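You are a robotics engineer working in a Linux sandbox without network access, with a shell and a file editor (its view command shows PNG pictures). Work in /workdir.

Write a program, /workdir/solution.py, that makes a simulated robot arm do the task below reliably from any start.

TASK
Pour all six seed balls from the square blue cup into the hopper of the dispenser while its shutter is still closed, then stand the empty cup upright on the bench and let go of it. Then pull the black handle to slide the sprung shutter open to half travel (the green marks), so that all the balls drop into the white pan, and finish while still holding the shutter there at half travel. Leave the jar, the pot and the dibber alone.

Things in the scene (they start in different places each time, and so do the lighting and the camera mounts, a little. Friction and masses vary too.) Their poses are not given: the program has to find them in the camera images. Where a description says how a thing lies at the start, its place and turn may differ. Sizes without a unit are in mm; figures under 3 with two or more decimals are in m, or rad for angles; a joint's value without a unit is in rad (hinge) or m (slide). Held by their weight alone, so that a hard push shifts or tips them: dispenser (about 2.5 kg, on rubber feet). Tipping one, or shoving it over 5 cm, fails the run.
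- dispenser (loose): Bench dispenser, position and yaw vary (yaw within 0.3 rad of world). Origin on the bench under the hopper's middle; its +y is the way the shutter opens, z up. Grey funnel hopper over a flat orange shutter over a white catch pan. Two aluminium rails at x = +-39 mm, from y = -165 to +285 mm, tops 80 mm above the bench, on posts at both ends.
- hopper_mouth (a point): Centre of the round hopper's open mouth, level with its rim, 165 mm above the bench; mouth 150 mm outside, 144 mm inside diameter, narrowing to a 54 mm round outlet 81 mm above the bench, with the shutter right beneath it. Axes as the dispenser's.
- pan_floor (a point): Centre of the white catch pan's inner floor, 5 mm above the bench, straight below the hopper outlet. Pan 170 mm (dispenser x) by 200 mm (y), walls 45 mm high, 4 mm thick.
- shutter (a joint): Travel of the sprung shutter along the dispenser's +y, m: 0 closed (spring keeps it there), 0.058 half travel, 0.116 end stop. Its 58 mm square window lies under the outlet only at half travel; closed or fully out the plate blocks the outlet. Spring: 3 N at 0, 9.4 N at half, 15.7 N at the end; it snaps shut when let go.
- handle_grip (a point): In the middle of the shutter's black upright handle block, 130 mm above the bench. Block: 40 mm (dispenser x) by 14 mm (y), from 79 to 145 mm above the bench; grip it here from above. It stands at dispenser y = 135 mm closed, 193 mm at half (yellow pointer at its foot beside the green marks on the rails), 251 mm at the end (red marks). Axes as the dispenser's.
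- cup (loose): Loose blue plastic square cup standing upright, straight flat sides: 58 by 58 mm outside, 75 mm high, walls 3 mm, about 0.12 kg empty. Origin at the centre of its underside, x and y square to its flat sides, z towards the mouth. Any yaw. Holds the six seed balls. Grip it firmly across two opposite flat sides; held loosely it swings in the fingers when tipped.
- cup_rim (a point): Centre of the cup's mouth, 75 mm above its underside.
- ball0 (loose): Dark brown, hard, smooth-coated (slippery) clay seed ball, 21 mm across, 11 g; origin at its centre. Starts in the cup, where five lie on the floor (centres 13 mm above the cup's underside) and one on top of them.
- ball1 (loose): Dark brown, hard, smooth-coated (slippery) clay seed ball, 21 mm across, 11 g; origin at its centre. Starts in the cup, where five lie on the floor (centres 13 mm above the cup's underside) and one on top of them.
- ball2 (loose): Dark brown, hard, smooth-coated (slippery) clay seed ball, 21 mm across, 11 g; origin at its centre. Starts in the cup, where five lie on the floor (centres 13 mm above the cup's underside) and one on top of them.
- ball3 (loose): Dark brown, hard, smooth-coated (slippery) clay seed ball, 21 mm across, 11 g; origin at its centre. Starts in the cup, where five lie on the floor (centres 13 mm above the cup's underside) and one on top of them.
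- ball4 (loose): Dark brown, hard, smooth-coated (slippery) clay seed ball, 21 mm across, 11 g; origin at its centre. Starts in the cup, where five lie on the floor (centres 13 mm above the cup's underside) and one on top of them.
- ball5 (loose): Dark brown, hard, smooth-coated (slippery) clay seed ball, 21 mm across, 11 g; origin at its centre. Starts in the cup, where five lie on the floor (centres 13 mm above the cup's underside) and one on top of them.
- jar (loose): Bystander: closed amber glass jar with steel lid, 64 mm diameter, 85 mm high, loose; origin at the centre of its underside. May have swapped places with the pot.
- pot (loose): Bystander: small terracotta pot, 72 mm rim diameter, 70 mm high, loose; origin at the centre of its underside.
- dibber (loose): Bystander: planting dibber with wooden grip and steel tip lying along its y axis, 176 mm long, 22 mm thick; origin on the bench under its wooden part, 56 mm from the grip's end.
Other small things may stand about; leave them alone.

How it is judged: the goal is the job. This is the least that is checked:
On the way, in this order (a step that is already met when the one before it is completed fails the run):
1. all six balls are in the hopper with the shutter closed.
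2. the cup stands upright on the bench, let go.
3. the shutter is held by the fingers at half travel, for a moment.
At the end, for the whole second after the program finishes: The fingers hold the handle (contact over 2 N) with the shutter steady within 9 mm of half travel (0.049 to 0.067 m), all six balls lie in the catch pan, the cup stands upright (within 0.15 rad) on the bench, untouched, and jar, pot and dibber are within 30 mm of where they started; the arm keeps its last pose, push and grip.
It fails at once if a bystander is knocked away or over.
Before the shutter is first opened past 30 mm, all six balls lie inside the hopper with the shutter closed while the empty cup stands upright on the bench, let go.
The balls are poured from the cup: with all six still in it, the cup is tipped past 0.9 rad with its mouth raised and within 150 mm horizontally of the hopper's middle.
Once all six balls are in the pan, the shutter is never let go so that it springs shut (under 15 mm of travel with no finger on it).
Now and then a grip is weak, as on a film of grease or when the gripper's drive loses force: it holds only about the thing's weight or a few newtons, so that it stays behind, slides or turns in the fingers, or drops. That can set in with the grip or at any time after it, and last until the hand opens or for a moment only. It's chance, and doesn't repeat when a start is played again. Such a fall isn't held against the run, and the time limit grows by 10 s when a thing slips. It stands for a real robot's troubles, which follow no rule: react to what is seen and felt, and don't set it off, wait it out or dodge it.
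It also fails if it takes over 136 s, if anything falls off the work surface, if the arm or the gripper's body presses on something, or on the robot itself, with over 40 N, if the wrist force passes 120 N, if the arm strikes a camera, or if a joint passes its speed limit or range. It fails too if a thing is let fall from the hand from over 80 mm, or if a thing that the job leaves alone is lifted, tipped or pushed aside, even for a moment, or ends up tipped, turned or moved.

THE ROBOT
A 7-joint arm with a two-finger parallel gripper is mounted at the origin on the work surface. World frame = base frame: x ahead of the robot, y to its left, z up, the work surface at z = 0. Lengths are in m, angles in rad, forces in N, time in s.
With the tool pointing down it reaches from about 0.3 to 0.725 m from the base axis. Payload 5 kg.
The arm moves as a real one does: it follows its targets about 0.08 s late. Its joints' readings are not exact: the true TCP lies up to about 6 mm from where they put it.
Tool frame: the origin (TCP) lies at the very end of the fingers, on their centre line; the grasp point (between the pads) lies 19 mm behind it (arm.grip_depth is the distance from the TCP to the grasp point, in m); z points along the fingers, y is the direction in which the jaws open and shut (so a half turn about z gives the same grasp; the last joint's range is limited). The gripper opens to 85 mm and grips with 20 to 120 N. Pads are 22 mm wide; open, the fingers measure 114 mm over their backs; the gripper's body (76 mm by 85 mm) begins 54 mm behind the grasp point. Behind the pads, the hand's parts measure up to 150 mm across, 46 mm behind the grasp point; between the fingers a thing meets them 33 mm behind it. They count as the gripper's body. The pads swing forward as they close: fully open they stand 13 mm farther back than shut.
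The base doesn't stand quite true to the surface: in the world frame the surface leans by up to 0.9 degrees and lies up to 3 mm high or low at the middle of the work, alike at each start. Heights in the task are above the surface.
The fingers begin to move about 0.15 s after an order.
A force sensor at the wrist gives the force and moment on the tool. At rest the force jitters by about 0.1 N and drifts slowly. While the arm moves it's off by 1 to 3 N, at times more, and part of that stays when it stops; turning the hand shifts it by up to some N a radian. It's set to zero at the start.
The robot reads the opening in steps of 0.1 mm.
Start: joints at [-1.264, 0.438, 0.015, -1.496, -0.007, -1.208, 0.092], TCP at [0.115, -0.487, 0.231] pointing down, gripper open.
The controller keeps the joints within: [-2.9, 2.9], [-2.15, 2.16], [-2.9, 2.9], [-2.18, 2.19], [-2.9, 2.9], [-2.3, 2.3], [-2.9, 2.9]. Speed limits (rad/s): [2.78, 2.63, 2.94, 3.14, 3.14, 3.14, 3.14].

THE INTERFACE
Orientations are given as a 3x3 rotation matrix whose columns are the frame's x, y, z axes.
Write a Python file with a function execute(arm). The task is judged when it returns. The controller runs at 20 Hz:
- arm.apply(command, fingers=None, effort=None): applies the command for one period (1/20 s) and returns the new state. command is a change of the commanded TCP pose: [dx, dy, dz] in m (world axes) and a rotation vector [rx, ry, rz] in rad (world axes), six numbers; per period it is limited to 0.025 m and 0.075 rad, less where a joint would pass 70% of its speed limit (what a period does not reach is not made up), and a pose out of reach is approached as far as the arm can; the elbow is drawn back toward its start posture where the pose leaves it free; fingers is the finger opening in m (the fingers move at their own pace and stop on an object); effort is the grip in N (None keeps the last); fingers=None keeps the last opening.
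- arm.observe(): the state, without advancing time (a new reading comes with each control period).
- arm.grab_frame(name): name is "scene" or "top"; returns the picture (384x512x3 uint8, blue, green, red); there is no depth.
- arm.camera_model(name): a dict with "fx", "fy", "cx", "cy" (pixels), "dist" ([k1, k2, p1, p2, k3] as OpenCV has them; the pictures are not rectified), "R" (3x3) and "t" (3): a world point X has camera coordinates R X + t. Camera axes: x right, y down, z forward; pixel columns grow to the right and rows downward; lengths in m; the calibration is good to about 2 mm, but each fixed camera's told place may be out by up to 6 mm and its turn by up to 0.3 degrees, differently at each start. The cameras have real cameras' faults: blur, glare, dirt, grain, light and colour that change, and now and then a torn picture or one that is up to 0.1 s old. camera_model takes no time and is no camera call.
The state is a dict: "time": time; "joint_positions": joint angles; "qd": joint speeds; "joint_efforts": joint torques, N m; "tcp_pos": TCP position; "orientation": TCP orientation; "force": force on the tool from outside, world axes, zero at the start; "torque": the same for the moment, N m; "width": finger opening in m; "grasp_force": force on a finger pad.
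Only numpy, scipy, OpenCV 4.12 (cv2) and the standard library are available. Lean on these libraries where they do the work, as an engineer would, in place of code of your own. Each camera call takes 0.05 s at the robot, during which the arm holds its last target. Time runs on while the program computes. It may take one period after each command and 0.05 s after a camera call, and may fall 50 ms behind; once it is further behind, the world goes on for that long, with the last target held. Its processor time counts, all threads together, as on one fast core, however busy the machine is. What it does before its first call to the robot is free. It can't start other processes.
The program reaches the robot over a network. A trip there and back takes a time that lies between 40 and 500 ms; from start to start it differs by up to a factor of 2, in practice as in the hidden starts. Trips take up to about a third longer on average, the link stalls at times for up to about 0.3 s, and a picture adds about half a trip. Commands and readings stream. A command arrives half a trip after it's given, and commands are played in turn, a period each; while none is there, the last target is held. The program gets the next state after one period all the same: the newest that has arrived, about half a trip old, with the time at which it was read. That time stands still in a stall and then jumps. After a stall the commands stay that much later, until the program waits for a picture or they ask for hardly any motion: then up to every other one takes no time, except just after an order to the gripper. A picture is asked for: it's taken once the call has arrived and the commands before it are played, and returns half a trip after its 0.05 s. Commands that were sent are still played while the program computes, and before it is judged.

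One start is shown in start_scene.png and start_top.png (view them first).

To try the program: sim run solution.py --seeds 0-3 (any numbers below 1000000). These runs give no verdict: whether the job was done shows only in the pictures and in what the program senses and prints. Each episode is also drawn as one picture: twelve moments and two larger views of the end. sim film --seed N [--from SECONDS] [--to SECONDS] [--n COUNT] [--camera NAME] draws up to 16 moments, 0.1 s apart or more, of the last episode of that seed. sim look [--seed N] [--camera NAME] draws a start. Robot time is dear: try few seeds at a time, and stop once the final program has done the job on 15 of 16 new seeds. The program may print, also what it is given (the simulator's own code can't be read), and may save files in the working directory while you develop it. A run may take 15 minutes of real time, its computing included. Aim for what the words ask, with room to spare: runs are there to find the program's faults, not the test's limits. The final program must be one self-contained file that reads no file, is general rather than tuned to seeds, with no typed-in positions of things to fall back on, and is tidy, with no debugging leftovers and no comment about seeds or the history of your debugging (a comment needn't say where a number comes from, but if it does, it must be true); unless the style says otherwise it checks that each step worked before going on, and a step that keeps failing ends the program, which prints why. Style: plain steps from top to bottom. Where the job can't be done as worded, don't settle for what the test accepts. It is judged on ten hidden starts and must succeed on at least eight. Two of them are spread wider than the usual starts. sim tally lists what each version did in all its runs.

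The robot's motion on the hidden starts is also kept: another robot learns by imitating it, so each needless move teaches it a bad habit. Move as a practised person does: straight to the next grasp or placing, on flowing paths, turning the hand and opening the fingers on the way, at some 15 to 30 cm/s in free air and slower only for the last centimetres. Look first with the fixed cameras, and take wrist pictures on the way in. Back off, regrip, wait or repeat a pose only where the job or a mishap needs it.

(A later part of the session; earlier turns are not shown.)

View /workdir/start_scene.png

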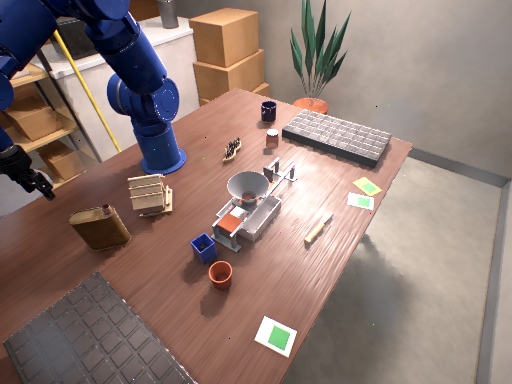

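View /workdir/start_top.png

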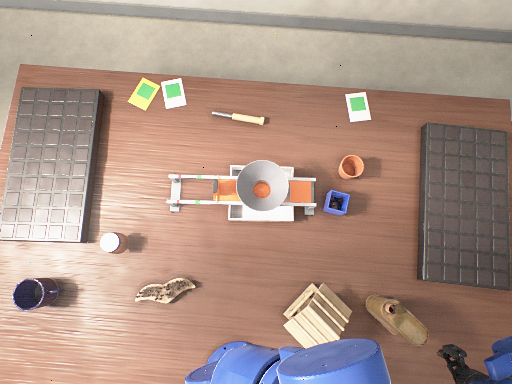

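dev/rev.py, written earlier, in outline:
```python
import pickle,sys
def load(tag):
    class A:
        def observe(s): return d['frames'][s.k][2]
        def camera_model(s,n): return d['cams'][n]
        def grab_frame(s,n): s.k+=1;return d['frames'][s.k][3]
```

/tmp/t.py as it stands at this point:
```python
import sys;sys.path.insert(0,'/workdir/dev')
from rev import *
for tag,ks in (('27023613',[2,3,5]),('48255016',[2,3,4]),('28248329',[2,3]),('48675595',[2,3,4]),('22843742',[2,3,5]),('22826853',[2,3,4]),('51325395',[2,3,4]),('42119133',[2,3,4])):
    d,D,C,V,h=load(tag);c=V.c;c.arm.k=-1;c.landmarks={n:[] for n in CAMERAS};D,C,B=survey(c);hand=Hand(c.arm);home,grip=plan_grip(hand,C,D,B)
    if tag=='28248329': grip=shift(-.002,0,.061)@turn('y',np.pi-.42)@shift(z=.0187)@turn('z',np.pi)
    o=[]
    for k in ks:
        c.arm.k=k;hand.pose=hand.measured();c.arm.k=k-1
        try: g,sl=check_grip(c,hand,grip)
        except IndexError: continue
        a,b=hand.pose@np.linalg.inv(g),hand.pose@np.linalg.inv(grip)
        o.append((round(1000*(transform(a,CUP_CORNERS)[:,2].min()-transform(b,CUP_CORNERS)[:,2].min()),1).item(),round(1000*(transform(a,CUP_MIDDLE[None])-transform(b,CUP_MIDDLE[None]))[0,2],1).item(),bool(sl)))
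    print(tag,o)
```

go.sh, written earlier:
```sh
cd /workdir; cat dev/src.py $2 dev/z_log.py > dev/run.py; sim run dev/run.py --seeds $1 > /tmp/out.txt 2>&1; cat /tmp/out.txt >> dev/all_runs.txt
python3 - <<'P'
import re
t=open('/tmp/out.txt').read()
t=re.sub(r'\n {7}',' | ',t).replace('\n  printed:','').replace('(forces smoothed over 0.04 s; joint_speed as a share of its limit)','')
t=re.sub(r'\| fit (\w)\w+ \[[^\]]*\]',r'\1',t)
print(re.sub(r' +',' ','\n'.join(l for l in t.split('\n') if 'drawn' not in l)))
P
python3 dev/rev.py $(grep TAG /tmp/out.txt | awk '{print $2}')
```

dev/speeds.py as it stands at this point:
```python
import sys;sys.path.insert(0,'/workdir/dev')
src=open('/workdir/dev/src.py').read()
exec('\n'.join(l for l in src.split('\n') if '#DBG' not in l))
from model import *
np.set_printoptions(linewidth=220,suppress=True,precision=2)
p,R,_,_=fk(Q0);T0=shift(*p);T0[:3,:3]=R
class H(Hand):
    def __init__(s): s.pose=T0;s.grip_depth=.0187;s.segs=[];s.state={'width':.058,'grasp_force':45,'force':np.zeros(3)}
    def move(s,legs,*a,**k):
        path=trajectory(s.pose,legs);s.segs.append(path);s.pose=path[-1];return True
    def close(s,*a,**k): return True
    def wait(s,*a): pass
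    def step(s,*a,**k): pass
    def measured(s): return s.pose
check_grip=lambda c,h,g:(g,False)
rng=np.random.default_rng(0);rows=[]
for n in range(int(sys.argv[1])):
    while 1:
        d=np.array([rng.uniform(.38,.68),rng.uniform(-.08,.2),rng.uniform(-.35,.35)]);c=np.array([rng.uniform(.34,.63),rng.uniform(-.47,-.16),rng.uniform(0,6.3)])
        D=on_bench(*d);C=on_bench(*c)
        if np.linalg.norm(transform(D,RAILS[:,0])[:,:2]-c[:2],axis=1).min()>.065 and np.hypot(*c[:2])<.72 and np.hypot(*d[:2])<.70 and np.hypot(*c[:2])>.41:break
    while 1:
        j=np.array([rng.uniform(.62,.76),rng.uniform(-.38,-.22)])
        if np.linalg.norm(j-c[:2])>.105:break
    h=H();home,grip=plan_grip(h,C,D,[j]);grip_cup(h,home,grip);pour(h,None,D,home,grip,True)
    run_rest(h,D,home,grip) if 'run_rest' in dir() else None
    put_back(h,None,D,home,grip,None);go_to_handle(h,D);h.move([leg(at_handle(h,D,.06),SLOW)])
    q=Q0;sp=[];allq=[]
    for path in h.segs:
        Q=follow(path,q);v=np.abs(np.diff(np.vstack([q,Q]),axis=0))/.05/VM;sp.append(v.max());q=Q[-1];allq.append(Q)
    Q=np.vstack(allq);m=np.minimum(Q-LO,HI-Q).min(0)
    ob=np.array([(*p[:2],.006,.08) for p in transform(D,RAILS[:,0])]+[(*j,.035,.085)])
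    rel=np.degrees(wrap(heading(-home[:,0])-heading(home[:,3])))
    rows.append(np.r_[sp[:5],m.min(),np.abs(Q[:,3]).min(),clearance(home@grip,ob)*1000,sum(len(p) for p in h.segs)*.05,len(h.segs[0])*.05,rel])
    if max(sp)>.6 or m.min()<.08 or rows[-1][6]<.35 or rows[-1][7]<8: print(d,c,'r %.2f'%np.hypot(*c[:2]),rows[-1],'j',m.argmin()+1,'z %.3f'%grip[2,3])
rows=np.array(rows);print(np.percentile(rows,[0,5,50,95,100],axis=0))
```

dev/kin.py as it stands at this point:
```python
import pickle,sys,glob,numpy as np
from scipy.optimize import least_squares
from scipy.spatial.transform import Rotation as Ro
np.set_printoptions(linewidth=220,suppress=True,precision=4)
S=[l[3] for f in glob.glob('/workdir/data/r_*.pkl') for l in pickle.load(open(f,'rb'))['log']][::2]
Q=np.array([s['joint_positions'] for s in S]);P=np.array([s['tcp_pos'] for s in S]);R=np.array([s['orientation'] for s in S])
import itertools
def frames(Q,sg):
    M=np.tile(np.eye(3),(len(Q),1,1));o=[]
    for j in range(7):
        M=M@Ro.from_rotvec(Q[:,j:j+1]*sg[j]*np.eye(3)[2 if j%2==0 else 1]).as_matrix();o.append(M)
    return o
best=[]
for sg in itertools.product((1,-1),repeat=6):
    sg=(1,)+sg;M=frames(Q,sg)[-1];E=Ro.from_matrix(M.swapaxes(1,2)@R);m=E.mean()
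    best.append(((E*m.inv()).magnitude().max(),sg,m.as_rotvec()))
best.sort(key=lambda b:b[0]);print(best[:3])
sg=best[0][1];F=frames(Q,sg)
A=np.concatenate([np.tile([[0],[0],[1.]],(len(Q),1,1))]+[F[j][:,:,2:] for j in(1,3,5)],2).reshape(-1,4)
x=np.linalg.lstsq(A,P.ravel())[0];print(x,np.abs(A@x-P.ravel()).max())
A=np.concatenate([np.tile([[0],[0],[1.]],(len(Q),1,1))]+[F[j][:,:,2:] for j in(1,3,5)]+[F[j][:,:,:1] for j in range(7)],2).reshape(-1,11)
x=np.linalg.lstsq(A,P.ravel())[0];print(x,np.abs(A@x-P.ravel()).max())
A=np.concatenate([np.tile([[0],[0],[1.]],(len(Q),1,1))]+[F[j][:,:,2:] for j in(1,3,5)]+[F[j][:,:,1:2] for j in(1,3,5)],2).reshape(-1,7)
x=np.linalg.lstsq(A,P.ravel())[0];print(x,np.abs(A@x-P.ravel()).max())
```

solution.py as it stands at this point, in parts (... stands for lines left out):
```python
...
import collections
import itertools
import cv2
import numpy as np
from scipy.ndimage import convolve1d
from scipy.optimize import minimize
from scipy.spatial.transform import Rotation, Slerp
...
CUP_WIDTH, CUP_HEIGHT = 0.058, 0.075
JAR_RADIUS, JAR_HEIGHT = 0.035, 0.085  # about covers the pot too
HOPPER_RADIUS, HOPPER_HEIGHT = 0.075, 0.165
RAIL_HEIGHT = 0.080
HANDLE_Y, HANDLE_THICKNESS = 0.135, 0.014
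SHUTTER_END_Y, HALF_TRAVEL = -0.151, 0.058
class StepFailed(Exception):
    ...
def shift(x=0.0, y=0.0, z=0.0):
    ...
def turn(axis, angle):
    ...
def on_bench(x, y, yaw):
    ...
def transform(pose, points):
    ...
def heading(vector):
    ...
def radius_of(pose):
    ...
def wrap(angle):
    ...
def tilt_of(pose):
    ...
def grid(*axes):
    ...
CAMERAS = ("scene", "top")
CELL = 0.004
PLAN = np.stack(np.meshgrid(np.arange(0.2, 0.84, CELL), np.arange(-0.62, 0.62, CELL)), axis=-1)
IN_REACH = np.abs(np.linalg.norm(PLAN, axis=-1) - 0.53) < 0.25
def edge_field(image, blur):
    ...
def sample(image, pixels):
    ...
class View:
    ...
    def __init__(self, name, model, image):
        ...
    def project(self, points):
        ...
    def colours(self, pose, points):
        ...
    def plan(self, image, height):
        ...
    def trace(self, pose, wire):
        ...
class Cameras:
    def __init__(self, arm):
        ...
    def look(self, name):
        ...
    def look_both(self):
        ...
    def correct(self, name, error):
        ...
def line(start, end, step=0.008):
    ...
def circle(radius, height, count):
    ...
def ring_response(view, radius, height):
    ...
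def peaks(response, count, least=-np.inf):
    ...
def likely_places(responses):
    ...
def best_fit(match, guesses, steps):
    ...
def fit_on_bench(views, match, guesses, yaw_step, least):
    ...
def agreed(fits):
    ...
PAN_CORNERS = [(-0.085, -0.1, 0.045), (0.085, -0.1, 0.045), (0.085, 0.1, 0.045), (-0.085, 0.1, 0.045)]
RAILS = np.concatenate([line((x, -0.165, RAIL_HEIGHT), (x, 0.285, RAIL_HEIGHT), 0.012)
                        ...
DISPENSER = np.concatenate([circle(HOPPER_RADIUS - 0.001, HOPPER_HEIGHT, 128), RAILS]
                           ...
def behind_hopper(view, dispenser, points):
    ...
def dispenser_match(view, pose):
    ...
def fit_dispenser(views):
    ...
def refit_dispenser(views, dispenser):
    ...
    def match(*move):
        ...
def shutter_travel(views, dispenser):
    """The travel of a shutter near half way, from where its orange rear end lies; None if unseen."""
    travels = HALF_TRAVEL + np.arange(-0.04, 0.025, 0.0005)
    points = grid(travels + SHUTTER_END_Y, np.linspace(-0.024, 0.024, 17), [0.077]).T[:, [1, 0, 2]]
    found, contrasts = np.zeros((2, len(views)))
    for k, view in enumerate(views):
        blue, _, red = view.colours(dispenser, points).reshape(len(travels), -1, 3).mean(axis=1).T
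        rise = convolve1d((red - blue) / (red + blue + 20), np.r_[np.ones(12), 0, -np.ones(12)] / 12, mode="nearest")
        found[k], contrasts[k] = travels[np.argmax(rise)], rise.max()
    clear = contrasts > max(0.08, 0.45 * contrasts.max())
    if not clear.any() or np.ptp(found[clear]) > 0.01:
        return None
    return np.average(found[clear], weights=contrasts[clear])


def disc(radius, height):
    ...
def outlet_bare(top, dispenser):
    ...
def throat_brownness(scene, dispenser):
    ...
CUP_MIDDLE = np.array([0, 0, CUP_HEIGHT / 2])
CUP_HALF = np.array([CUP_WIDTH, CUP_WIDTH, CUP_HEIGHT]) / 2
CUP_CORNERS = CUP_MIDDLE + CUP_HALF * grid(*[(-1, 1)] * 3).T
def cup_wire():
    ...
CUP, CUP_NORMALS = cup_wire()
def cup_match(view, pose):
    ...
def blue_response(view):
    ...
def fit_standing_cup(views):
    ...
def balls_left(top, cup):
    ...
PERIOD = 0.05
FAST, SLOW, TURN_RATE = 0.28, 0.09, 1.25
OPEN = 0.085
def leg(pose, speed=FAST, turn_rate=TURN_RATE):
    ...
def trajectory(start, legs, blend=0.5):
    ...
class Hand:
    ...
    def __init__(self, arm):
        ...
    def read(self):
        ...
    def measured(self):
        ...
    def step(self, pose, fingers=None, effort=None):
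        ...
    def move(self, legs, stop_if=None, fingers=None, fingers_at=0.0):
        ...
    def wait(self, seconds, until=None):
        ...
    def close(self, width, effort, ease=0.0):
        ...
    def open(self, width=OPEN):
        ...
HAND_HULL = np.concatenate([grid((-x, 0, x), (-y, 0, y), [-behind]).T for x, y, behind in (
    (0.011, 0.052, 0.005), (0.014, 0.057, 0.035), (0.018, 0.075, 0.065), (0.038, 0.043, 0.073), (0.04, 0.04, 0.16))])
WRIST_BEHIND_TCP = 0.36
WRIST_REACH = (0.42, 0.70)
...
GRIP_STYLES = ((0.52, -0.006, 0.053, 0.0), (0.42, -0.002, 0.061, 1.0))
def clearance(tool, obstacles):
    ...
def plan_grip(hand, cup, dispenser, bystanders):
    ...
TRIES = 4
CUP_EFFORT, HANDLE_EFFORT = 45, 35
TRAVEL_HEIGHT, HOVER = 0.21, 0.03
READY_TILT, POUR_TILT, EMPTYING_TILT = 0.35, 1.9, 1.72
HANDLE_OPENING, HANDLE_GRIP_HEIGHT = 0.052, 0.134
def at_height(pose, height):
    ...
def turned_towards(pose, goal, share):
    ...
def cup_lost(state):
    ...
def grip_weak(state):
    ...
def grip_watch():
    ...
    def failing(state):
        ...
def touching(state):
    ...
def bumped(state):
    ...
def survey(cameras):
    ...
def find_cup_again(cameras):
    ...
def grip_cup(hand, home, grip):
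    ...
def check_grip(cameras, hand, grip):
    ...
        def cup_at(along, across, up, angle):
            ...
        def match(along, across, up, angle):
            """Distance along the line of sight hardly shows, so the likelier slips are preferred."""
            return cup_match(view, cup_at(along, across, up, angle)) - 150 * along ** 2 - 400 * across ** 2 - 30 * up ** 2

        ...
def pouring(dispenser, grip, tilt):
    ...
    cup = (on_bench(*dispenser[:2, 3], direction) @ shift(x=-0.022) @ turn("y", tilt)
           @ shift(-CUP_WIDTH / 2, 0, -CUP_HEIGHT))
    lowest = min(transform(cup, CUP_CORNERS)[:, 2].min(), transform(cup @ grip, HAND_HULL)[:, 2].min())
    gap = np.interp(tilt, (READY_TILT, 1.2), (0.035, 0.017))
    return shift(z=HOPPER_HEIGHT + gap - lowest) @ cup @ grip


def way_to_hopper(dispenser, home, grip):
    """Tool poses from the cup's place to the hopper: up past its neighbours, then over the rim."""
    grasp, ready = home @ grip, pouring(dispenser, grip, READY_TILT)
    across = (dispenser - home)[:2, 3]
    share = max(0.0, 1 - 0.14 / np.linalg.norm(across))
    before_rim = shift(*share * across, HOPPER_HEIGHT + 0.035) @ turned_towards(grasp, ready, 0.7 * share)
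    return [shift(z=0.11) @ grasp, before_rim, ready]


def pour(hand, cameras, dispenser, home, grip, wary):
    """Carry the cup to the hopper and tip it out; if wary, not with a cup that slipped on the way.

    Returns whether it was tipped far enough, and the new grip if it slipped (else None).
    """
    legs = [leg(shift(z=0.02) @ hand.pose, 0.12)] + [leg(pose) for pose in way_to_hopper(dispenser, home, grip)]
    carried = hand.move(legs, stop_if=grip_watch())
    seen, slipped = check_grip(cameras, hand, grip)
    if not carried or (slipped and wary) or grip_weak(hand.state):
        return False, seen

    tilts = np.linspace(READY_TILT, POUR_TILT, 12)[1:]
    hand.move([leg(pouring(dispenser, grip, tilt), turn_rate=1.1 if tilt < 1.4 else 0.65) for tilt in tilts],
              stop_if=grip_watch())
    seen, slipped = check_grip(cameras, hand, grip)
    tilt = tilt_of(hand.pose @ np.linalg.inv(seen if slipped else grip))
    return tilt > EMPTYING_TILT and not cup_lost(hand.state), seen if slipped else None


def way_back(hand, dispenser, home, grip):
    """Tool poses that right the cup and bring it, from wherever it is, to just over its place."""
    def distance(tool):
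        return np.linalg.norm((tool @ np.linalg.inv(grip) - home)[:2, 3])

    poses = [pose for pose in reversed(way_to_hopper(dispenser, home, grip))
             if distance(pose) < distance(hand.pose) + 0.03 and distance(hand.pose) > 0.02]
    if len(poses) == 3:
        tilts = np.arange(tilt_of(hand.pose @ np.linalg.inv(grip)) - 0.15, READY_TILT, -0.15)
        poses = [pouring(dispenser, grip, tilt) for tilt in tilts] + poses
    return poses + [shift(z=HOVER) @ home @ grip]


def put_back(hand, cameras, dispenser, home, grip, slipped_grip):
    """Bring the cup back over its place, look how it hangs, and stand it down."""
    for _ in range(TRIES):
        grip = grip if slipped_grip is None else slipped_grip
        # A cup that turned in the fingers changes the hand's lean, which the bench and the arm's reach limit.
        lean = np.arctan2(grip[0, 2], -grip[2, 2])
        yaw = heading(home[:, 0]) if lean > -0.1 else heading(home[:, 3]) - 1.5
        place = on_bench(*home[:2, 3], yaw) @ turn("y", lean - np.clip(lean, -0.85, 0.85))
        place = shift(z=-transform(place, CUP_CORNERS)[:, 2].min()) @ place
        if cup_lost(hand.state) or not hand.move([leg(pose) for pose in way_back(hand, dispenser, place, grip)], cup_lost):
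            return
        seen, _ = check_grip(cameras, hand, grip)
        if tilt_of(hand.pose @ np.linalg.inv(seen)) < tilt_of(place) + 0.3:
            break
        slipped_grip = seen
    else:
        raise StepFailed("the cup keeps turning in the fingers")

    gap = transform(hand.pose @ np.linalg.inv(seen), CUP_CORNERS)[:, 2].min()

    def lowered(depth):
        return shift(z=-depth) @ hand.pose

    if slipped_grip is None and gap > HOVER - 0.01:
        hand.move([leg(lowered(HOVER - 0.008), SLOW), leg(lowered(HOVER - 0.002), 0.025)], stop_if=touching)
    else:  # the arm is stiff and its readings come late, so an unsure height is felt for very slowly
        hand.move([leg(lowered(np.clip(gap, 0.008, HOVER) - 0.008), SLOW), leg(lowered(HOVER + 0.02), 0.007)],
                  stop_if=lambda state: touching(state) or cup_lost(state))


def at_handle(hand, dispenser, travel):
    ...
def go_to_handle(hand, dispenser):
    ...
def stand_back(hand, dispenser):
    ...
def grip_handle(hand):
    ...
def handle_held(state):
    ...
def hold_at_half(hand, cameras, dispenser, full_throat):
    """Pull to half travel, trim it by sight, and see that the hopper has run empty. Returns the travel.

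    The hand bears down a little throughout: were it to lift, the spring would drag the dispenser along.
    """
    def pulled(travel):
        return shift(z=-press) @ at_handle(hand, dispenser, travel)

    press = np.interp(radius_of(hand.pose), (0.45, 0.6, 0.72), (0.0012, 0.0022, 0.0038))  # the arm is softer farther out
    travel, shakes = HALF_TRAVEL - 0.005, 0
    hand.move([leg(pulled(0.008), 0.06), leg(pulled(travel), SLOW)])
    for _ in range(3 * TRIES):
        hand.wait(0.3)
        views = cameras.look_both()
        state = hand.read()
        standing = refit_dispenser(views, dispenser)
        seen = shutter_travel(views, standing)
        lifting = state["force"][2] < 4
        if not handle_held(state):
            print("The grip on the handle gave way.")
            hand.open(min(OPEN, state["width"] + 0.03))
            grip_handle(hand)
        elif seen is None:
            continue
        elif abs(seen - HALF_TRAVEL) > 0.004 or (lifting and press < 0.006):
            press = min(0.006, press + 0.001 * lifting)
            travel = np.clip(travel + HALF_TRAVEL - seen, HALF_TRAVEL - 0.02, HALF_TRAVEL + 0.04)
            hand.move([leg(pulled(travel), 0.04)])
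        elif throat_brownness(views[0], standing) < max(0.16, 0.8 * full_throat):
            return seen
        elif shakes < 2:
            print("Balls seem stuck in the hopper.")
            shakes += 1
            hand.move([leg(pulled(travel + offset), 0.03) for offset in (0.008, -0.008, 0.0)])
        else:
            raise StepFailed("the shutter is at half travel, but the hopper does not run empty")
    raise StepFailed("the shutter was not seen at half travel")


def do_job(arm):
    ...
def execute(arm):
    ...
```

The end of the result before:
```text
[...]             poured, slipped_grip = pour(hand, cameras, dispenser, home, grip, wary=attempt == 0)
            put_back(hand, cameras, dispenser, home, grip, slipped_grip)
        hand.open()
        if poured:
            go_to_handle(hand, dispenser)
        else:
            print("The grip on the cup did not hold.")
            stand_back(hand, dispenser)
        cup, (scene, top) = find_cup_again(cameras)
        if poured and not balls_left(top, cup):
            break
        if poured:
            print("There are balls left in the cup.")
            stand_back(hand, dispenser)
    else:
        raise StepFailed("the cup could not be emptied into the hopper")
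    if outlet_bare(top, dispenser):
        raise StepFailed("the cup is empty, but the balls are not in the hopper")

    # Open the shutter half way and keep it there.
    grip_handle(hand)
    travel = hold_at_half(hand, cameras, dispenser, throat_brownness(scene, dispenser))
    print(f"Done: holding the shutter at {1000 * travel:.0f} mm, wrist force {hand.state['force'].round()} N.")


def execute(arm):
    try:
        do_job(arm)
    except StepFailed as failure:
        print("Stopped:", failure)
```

```bash
cd /workdir; python3 - <<'E'
s=open('dev/src.py').read()
def rep(a,b):
    global s
    assert s.count(a)==1,a
    s=s.replace(a,b)
rep('''    """Tool poses from the cup's place to the hopper: up past its neighbours, then over the rim."""''','''    """Legs from the cup's place to the hopper: up past its neighbours, then over the rim."""''')
rep("    return [shift(z=0.11) @ grasp, before_rim, ready]","    return [leg(pose, turn_rate=0.9) for pose in (shift(z=0.11) @ grasp, before_rim, ready)]")
rep("[leg(pose) for pose in way_to_hopper(dispenser, home, grip)]\n","way_to_hopper(dispenser, home, grip)\n")
rep('"""Tool poses that right the cup','"""Legs that right the cup')
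rep('''    poses = [pose for pose in reversed(way_to_hopper(dispenser, home, grip))
             if distance(pose) < distance(hand.pose) + 0.03 and distance(hand.pose) > 0.02]
    if len(poses) == 3:
''','''    way, out = way_to_hopper(dispenser, home, grip), distance(hand.pose)
    legs = [passed for passed in reversed(way) if out > 0.02 and distance(passed[0]) < out + 0.03]
    if len(legs) == len(way):
''')
rep('''        poses = [pouring(dispenser, grip, tilt) for tilt in tilts] + poses
    return poses + [shift(z=HOVER) @ home @ grip]''','''        legs = [leg(pouring(dispenser, grip, tilt)) for tilt in tilts] + legs
    return legs + [leg(shift(z=HOVER) @ home @ grip)]''')
rep("hand.move([leg(pose) for pose in way_back(hand, dispenser, place, grip)], cup_lost)","hand.move(way_back(hand, dispenser, place, grip), stop_if=cup_lost)")
rep('''            return cup_match(view, cup_at(along, across, up, angle)) - 150 * along ** 2 - 400 * across ** 2 - 30 * up ** 2
''','''            unlikeliness = 150 * along ** 2 + 400 * across ** 2 + 30 * up ** 2
            return cup_match(view, cup_at(along, across, up, angle)) - unlikeliness
''')
rep('''    press = np.interp(radius_of(hand.pose), (0.45, 0.6, 0.72), (0.0012, 0.0022, 0.0038))  # the arm is softer farther out
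''','''    # The arm is softer farther out, so it takes more depth there for the same force.
    press = np.interp(radius_of(hand.pose), (0.45, 0.6, 0.72), (0.0012, 0.0022, 0.0038))
''')
open('dev/src.py','w').write(s)
E
OMP_NUM_THREADS=1 python3 dev/speeds.py 400 | tail -5; grep -v '#DBG' dev/src.py > solution.py; awk 'length>120' solution.py; sim run solution.py --seeds 100-103
```

```text
[[   0.15    0.13    0.27    0.33    0.04    0.05    0.17    6.16   16.15    2.75 -179.45]
 [   0.16    0.15    0.29    0.34    0.04    0.14    0.58   15.09   16.85    2.8    41.52]
 [   0.39    0.19    0.34    0.39    0.06    0.37    1.19   75.75   18.12    3.    104.26]
 [   0.57    0.31    0.44    0.51    0.11    0.57    1.49  191.54   19.9     3.4   158.8 ]
 [   0.64    0.64    0.48    0.64    0.2     0.64    1.5   244.14   20.6     3.65  179.71]]
seed 100: ran (27.9 s, 0.12 s of it while the program computed)
  peaks (forces smoothed over 0.04 s; joint_speed as a share of its limit): {'wrist_N': 43.77, 'joint_speed': 0.47}
  printed:
    Hopper at [0.586 0.091], cup at [ 0.538 -0.409].
    Done: holding the shutter at 58 mm, wrist force [-11.  -5.  24.] N.
seed 101: ran (25.93 s, 0.15 s of it while the program computed)
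  peaks (forces smoothed over 0.04 s; joint_speed as a share of its limit): {'wrist_N': 38.41, 'joint_speed': 0.52}
  printed:
    Hopper at [0.567 0.123], cup at [ 0.466 -0.262].
    Done: holding the shutter at 58 mm, wrist force [-19. -12.  32.] N.
seed 102: ran (27.92 s, 0.16 s of it while the program computed)
  peaks (forces smoothed over 0.04 s; joint_speed as a share of its limit): {'wrist_N': 62.09, 'joint_speed': 0.36}
  printed:
    Hopper at [0.542 0.192], cup at [ 0.52  -0.291].
    Done: holding the shutter at 58 mm, wrist force [-27.  -6.  51.] N.
seed 103: ran (37.9 s, 0.19 s of it while the program computed)
  peaks (forces smoothed over 0.04 s; joint_speed as a share of its limit): {'wrist_N': 56.87, 'joint_speed': 0.35}
  printed:
    Hopper at [ 0.624 -0.033], cup at [ 0.498 -0.25 ].
    Stopped: the shutter was not seen at half travel
seed 100 drawn, picture: /workdir/pics/film_49_100.png
seed 101 drawn, picture: /workdir/pics/film_49_101.png
seed 102 drawn, picture: /workdir/pics/film_49_102.png
seed 103 drawn, picture: /workdir/pics/film_49_103.png
4 run
```

View /workdir/pics/film_49_103.png

View /workdir/pics/film_49_102.png

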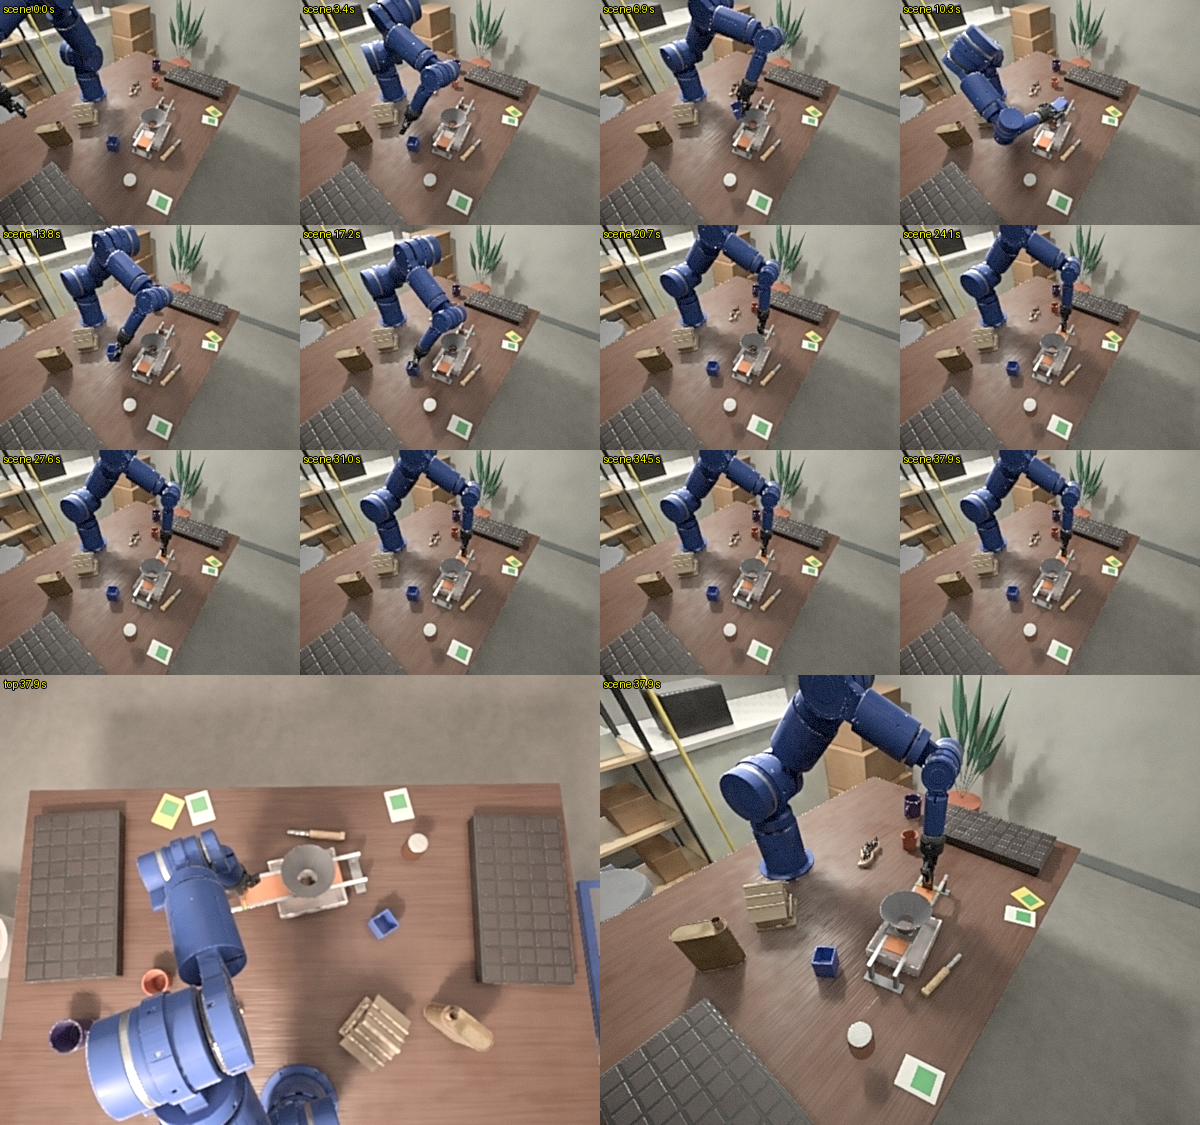

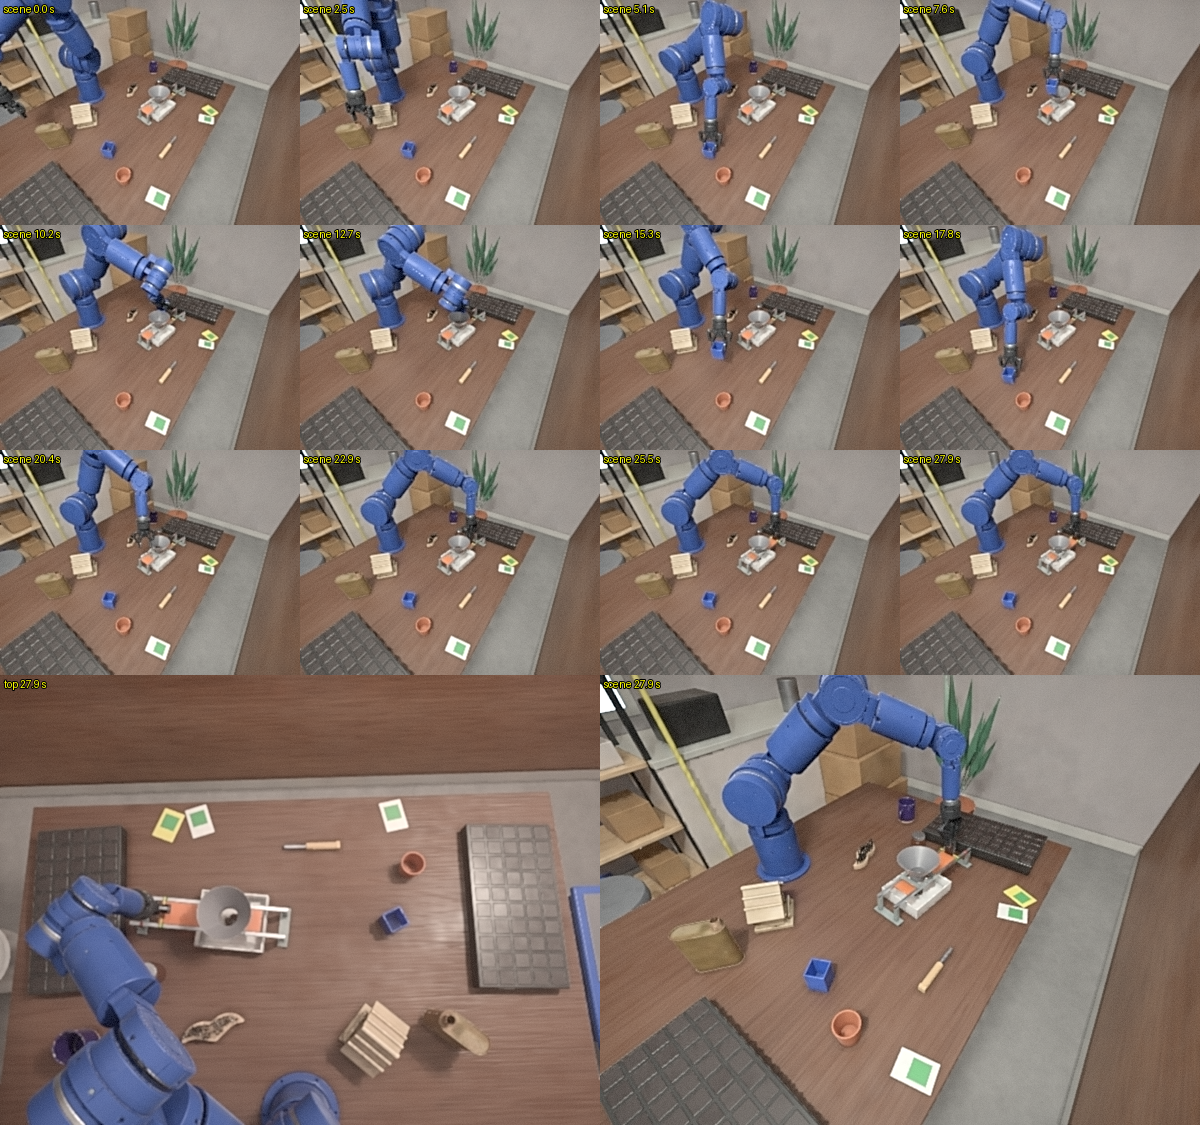

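```bash
cd /workdir; bash dev/go.sh 103 | cut -c1-1500; cat > /tmp/t.py <<'E'
import sys;sys.path.insert(0,'/workdir/dev')
from rev import *
tag=[l.split()[1] for l in open('/tmp/out.txt') if 'TAG' in l][0]
d,D,C,V,h=load(tag);T=[]
for k in (h+2,h+3):
    v=V(k);P=grid(np.arange(-.06,.06,.0005),np.arange(-.2,-.0,.0005),[.077]).T
    T.append(v.colours(D,P.reshape(240,400,3).reshape(-1,3)[None].reshape(240,400,3)).clip(0,255).astype(np.uint8))
im=cv2.resize(np.hstack(T),None,fx=2,fy=2)
for o in(0,800):cv2.line(im,(o+int((.2-.093)*4000),0),(o+int((.2-.093)*4000),60),(0,255,0),2)
cv2.imwrite('/tmp/b.png',im)
E
python3 /tmp/t.py
```

View /tmp/b.png

```text
seed 103: ran (38.13 s, 0.36 s of it while the program computed)
 peaks : {'wrist_N': 55.96, 'joint_speed': 0.35} s 0.46 t 0.51 s 0.63 t 0.67 | outlet orange 0.85 | cup brown 0.42 blue 46 min -22
 Hopper at [ 0.624 -0.033], cup at [ 0.498 -0.25 ]. | grip: lean rel 58 clear 0.058 cost 0.79 z 0.037 | near scene [-0.002 -0.003 -0.005 0.104] 0.42 | near scene [-0.003 0.001 -0. -0.049] 0.32 | wide scene [-0.006 -0.001 -0.003 -0.046] 0.32 | near scene [ 0.001 -0.004 -0.003 -0.05 ] 0.43 | gap 0.0256 s 0.61 t 0.76 | cup brown 0.0 blue 117 min 67 | outlet orange 0.0 | throat 0.23 | refit [-0.0006 -0.0003 -0.002 ] 0.81 | shutter scene 0.0505 0.2 | shutter top 0.027 0.15 | kin 0.0462 [-6.7 -9.3 45.5] | refit [-0.0006 -0.0005 -0.002 ] 0.81 | shutter scene 0.0505 0.21 | shutter top 0.027 0.15 | kin 0.0467 [-11.6 -10.4 49.8] | refit [-0.0008 -0.0004 -0.0035] 0.82 | shutter scene 0.0515 0.22 | shutter top 0.027 0.15 | kin 0.0473 [-6.5 -8.9 44.5] | refit [-0.0007 -0.0002 -0.0036] 0.82 | shutter scene 0.0515 0.23 | shutter top 0.027 0.15 | kin 0.0477 [-9.8 -9.8 47.8] | refit [-0.0007 -0.0002 -0.0036] 0.82 | shutter scene 0.052 0.22 | shutter top 0.027 0.15 | kin 0.0482 [-6.9 -9.3 45.2] | refit [-0.0005 -0.0002 -0.004 ] 0.82 | shutter scene 0.0525 0.22 | shutter top 0.027 0.15 | kin 0.0482 [-6.9 -9.3 45.2] | refit [-0.0005 -0.0003 -0.0015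] 0.82 | shutter scene 0.053 0.21 | shutter top 0.027 0.15 | kin 0.0488 [-4.9 -9.2 43.4] | refit [-0.0006 -0.0001 -0.0039] 0.82 | shutter scene 0.053 0.2 | shutter top 0.027 0.15 | kin 0.0488 [-4.8 -9. 43.5] | refit [-0.0006 -0.0001 -0.002 ] 0.81 | shutter scene 0.0535 0.2 | shutter top 0.027 0.15 | kin 0.0495 [ -9. -10.3 48.3] | refit [-0.0006 -0.0003
 Stopped: the shutter was not seen at half travel
 TAG 06675319
1 run

06675319 ['#274 t16.3 [-3.  5. 14.] w57', '#395 t25.2 [-12. -10.  50.] w13', '#445 t34.6 [-10.  -9.  50.] w13'] [('s', 7.9, 2), ('s', 10.8, 2), ('s', 14.8, 2), ('s', 20.2, 0), ('t', 20.7, 1), ('s', 23.4, 46), ('t', 23.8, 46), ('s', 24.6, 52), ('t', 25.0, 52), ('s', 25.7, 45), ('t', 26.1, 45), ('s', 26.9, 48), ('t', 27.3, 49), ('s', 28.1, 46), ('t', 28.5, 46), ('s', 29.2, 46), ('t', 29.6, 46), ('s', 30.4, 44), ('t', 30.8, 44), ('s', 31.5, 44), ('t', 32.0, 44), ('s', 32.7, 50), ('t', 33.1, 50), ('s', 33.9, 51), ('t', 34.3, 51), ('s', 35.0, 45), ('t', 35.4, 45), ('s', 36.2, 45), ('t', 36.7, 45)]
```

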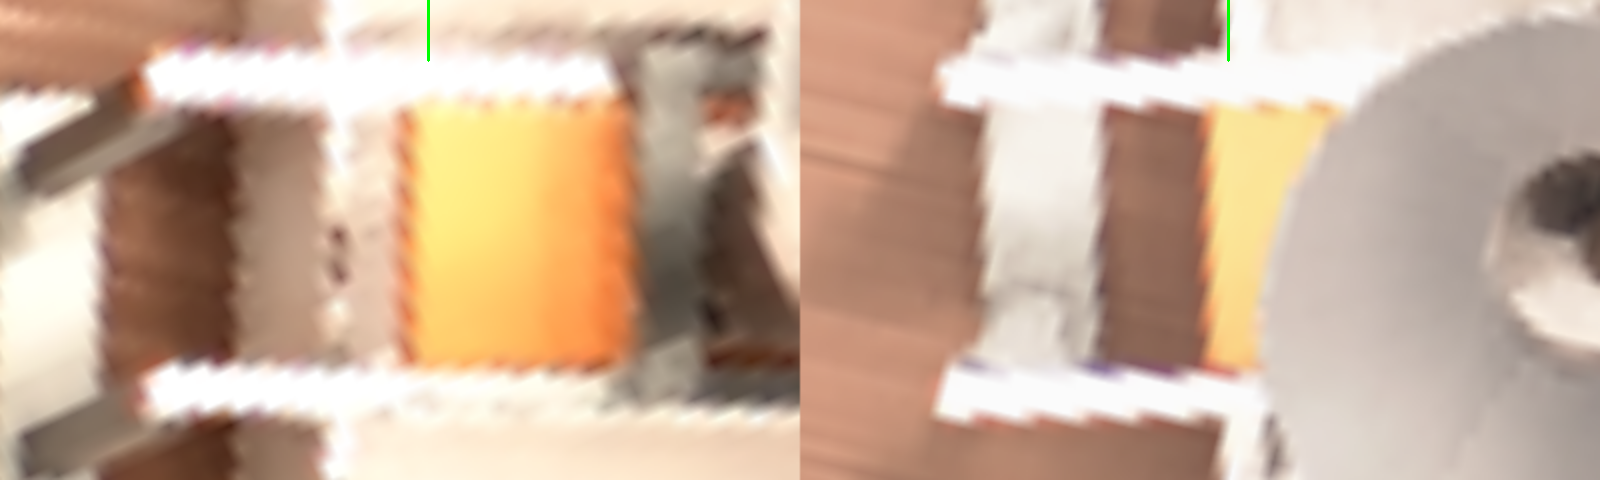

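```bash
cd /workdir; python3 - <<'E'
s=open('dev/src.py').read()
def rep(a,b):
    global s
    assert s.count(a)==1,a
    s=s.replace(a,b)
i=s.index("    found, contrasts = np.zeros");j=s.index("def disc(")
s=s[:i]+'''    step = np.r_[np.ones(14), 0, -np.ones(14)] / 14
    rise = 0.0
    for view in views:
        blue, _, red = view.colours(dispenser, points).reshape(len(travels), -1, 3).mean(axis=1).T
        orange = (red ** 2 - blue ** 2) / (red.max() + 20) ** 2  # squared, as the duller bench is reddish too
        rise += np.maximum(convolve1d(orange, step, mode="nearest"), 0) ** 2
        r = convolve1d(orange, step, mode="nearest"); print('   shutter', view.name, round(travels[np.argmax(r)], 4), round(r.max(), 2))  #DBG
    return travels[np.argmax(rise)] if rise.max() > 0.12 ** 2 else None


'''+s[j:]
rep("(0.45, 0.6, 0.72), (0.0012, 0.0022, 0.0038)","(0.45, 0.64, 0.73), (0.0009, 0.002, 0.004)")
open('dev/src.py','w').write(s)
E
cat > /tmp/t.py <<'E'
import sys,glob;sys.path.insert(0,'/workdir/dev')
from rev import *
for f in sorted(glob.glob('/workdir/data/r_*.pkl')):
    d,D,C,V,h=load(f[-12:-4]);o=[]
    ks=[k for k in range(h+2,len(d['frames'])-1,2)]
    for k in sorted(set(ks[:1]+ks[-1:])):
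        vs=[V(k),V(k+1)];P=refit_dispenser(vs,D)
        kin=transform(np.linalg.inv(D),d['frames'][k+1][2]['tcp_pos'][None])[0,1]-.135
        o.append([None if x is None else round(1000*float(x),1) for x in (shutter_travel(vs,P),shutter_travel(vs[:1],P),shutter_travel(vs[1:],P),kin)])
    print(f[-12:-4],o)
E
python3 /tmp/t.py
```

```text
02095053 [[66.0, 63.5, 66.0, 62.5]]
02818228 [[65.5, 66.5, 65.0, 60.1]]
06675319 [[51.5, 50.5, 52.0, 46.2], [54.5, 53.5, 55.0, 49.3]]
06762137 [[52.0, 52.0, 52.0, 47.9], [59.0, 59.5, 58.0, 58.4]]
08060757 [[59.5, 56.0, 60.0, 53.1]]
20610995 [[60.0, 58.5, 60.5, 51.8]]
22826853 [[46.0, 46.0, None, 48.6], [58.5, 58.5, None, 61.9]]
22843742 [[51.5, 52.0, 51.5, 46.7], [56.0, 55.0, 57.5, 50.6]]
27023613 [[62.0, 63.5, 62.0, 53.0]]
28248329 [[63.5, 58.5, 64.0, 56.5]]
29894399 [[36.0, 50.5, 36.0, 54.4], [58.0, 56.5, 58.5, 48.9]]
37281502 [[56.5, 54.0, 58.5, 53.8]]
38384749 [[51.0, 47.0, 51.5, 51.8], [58.5, 55.0, 59.0, 59.0]]
42119133 [[57.5, 57.5, 57.0, 53.8]]
48255016 [[63.0, 59.5, 63.0, 53.9]]
48675595 [[60.5, 61.5, 60.0, 54.0]]
51325395 [[55.0, 54.0, 55.0, 53.2]]
```

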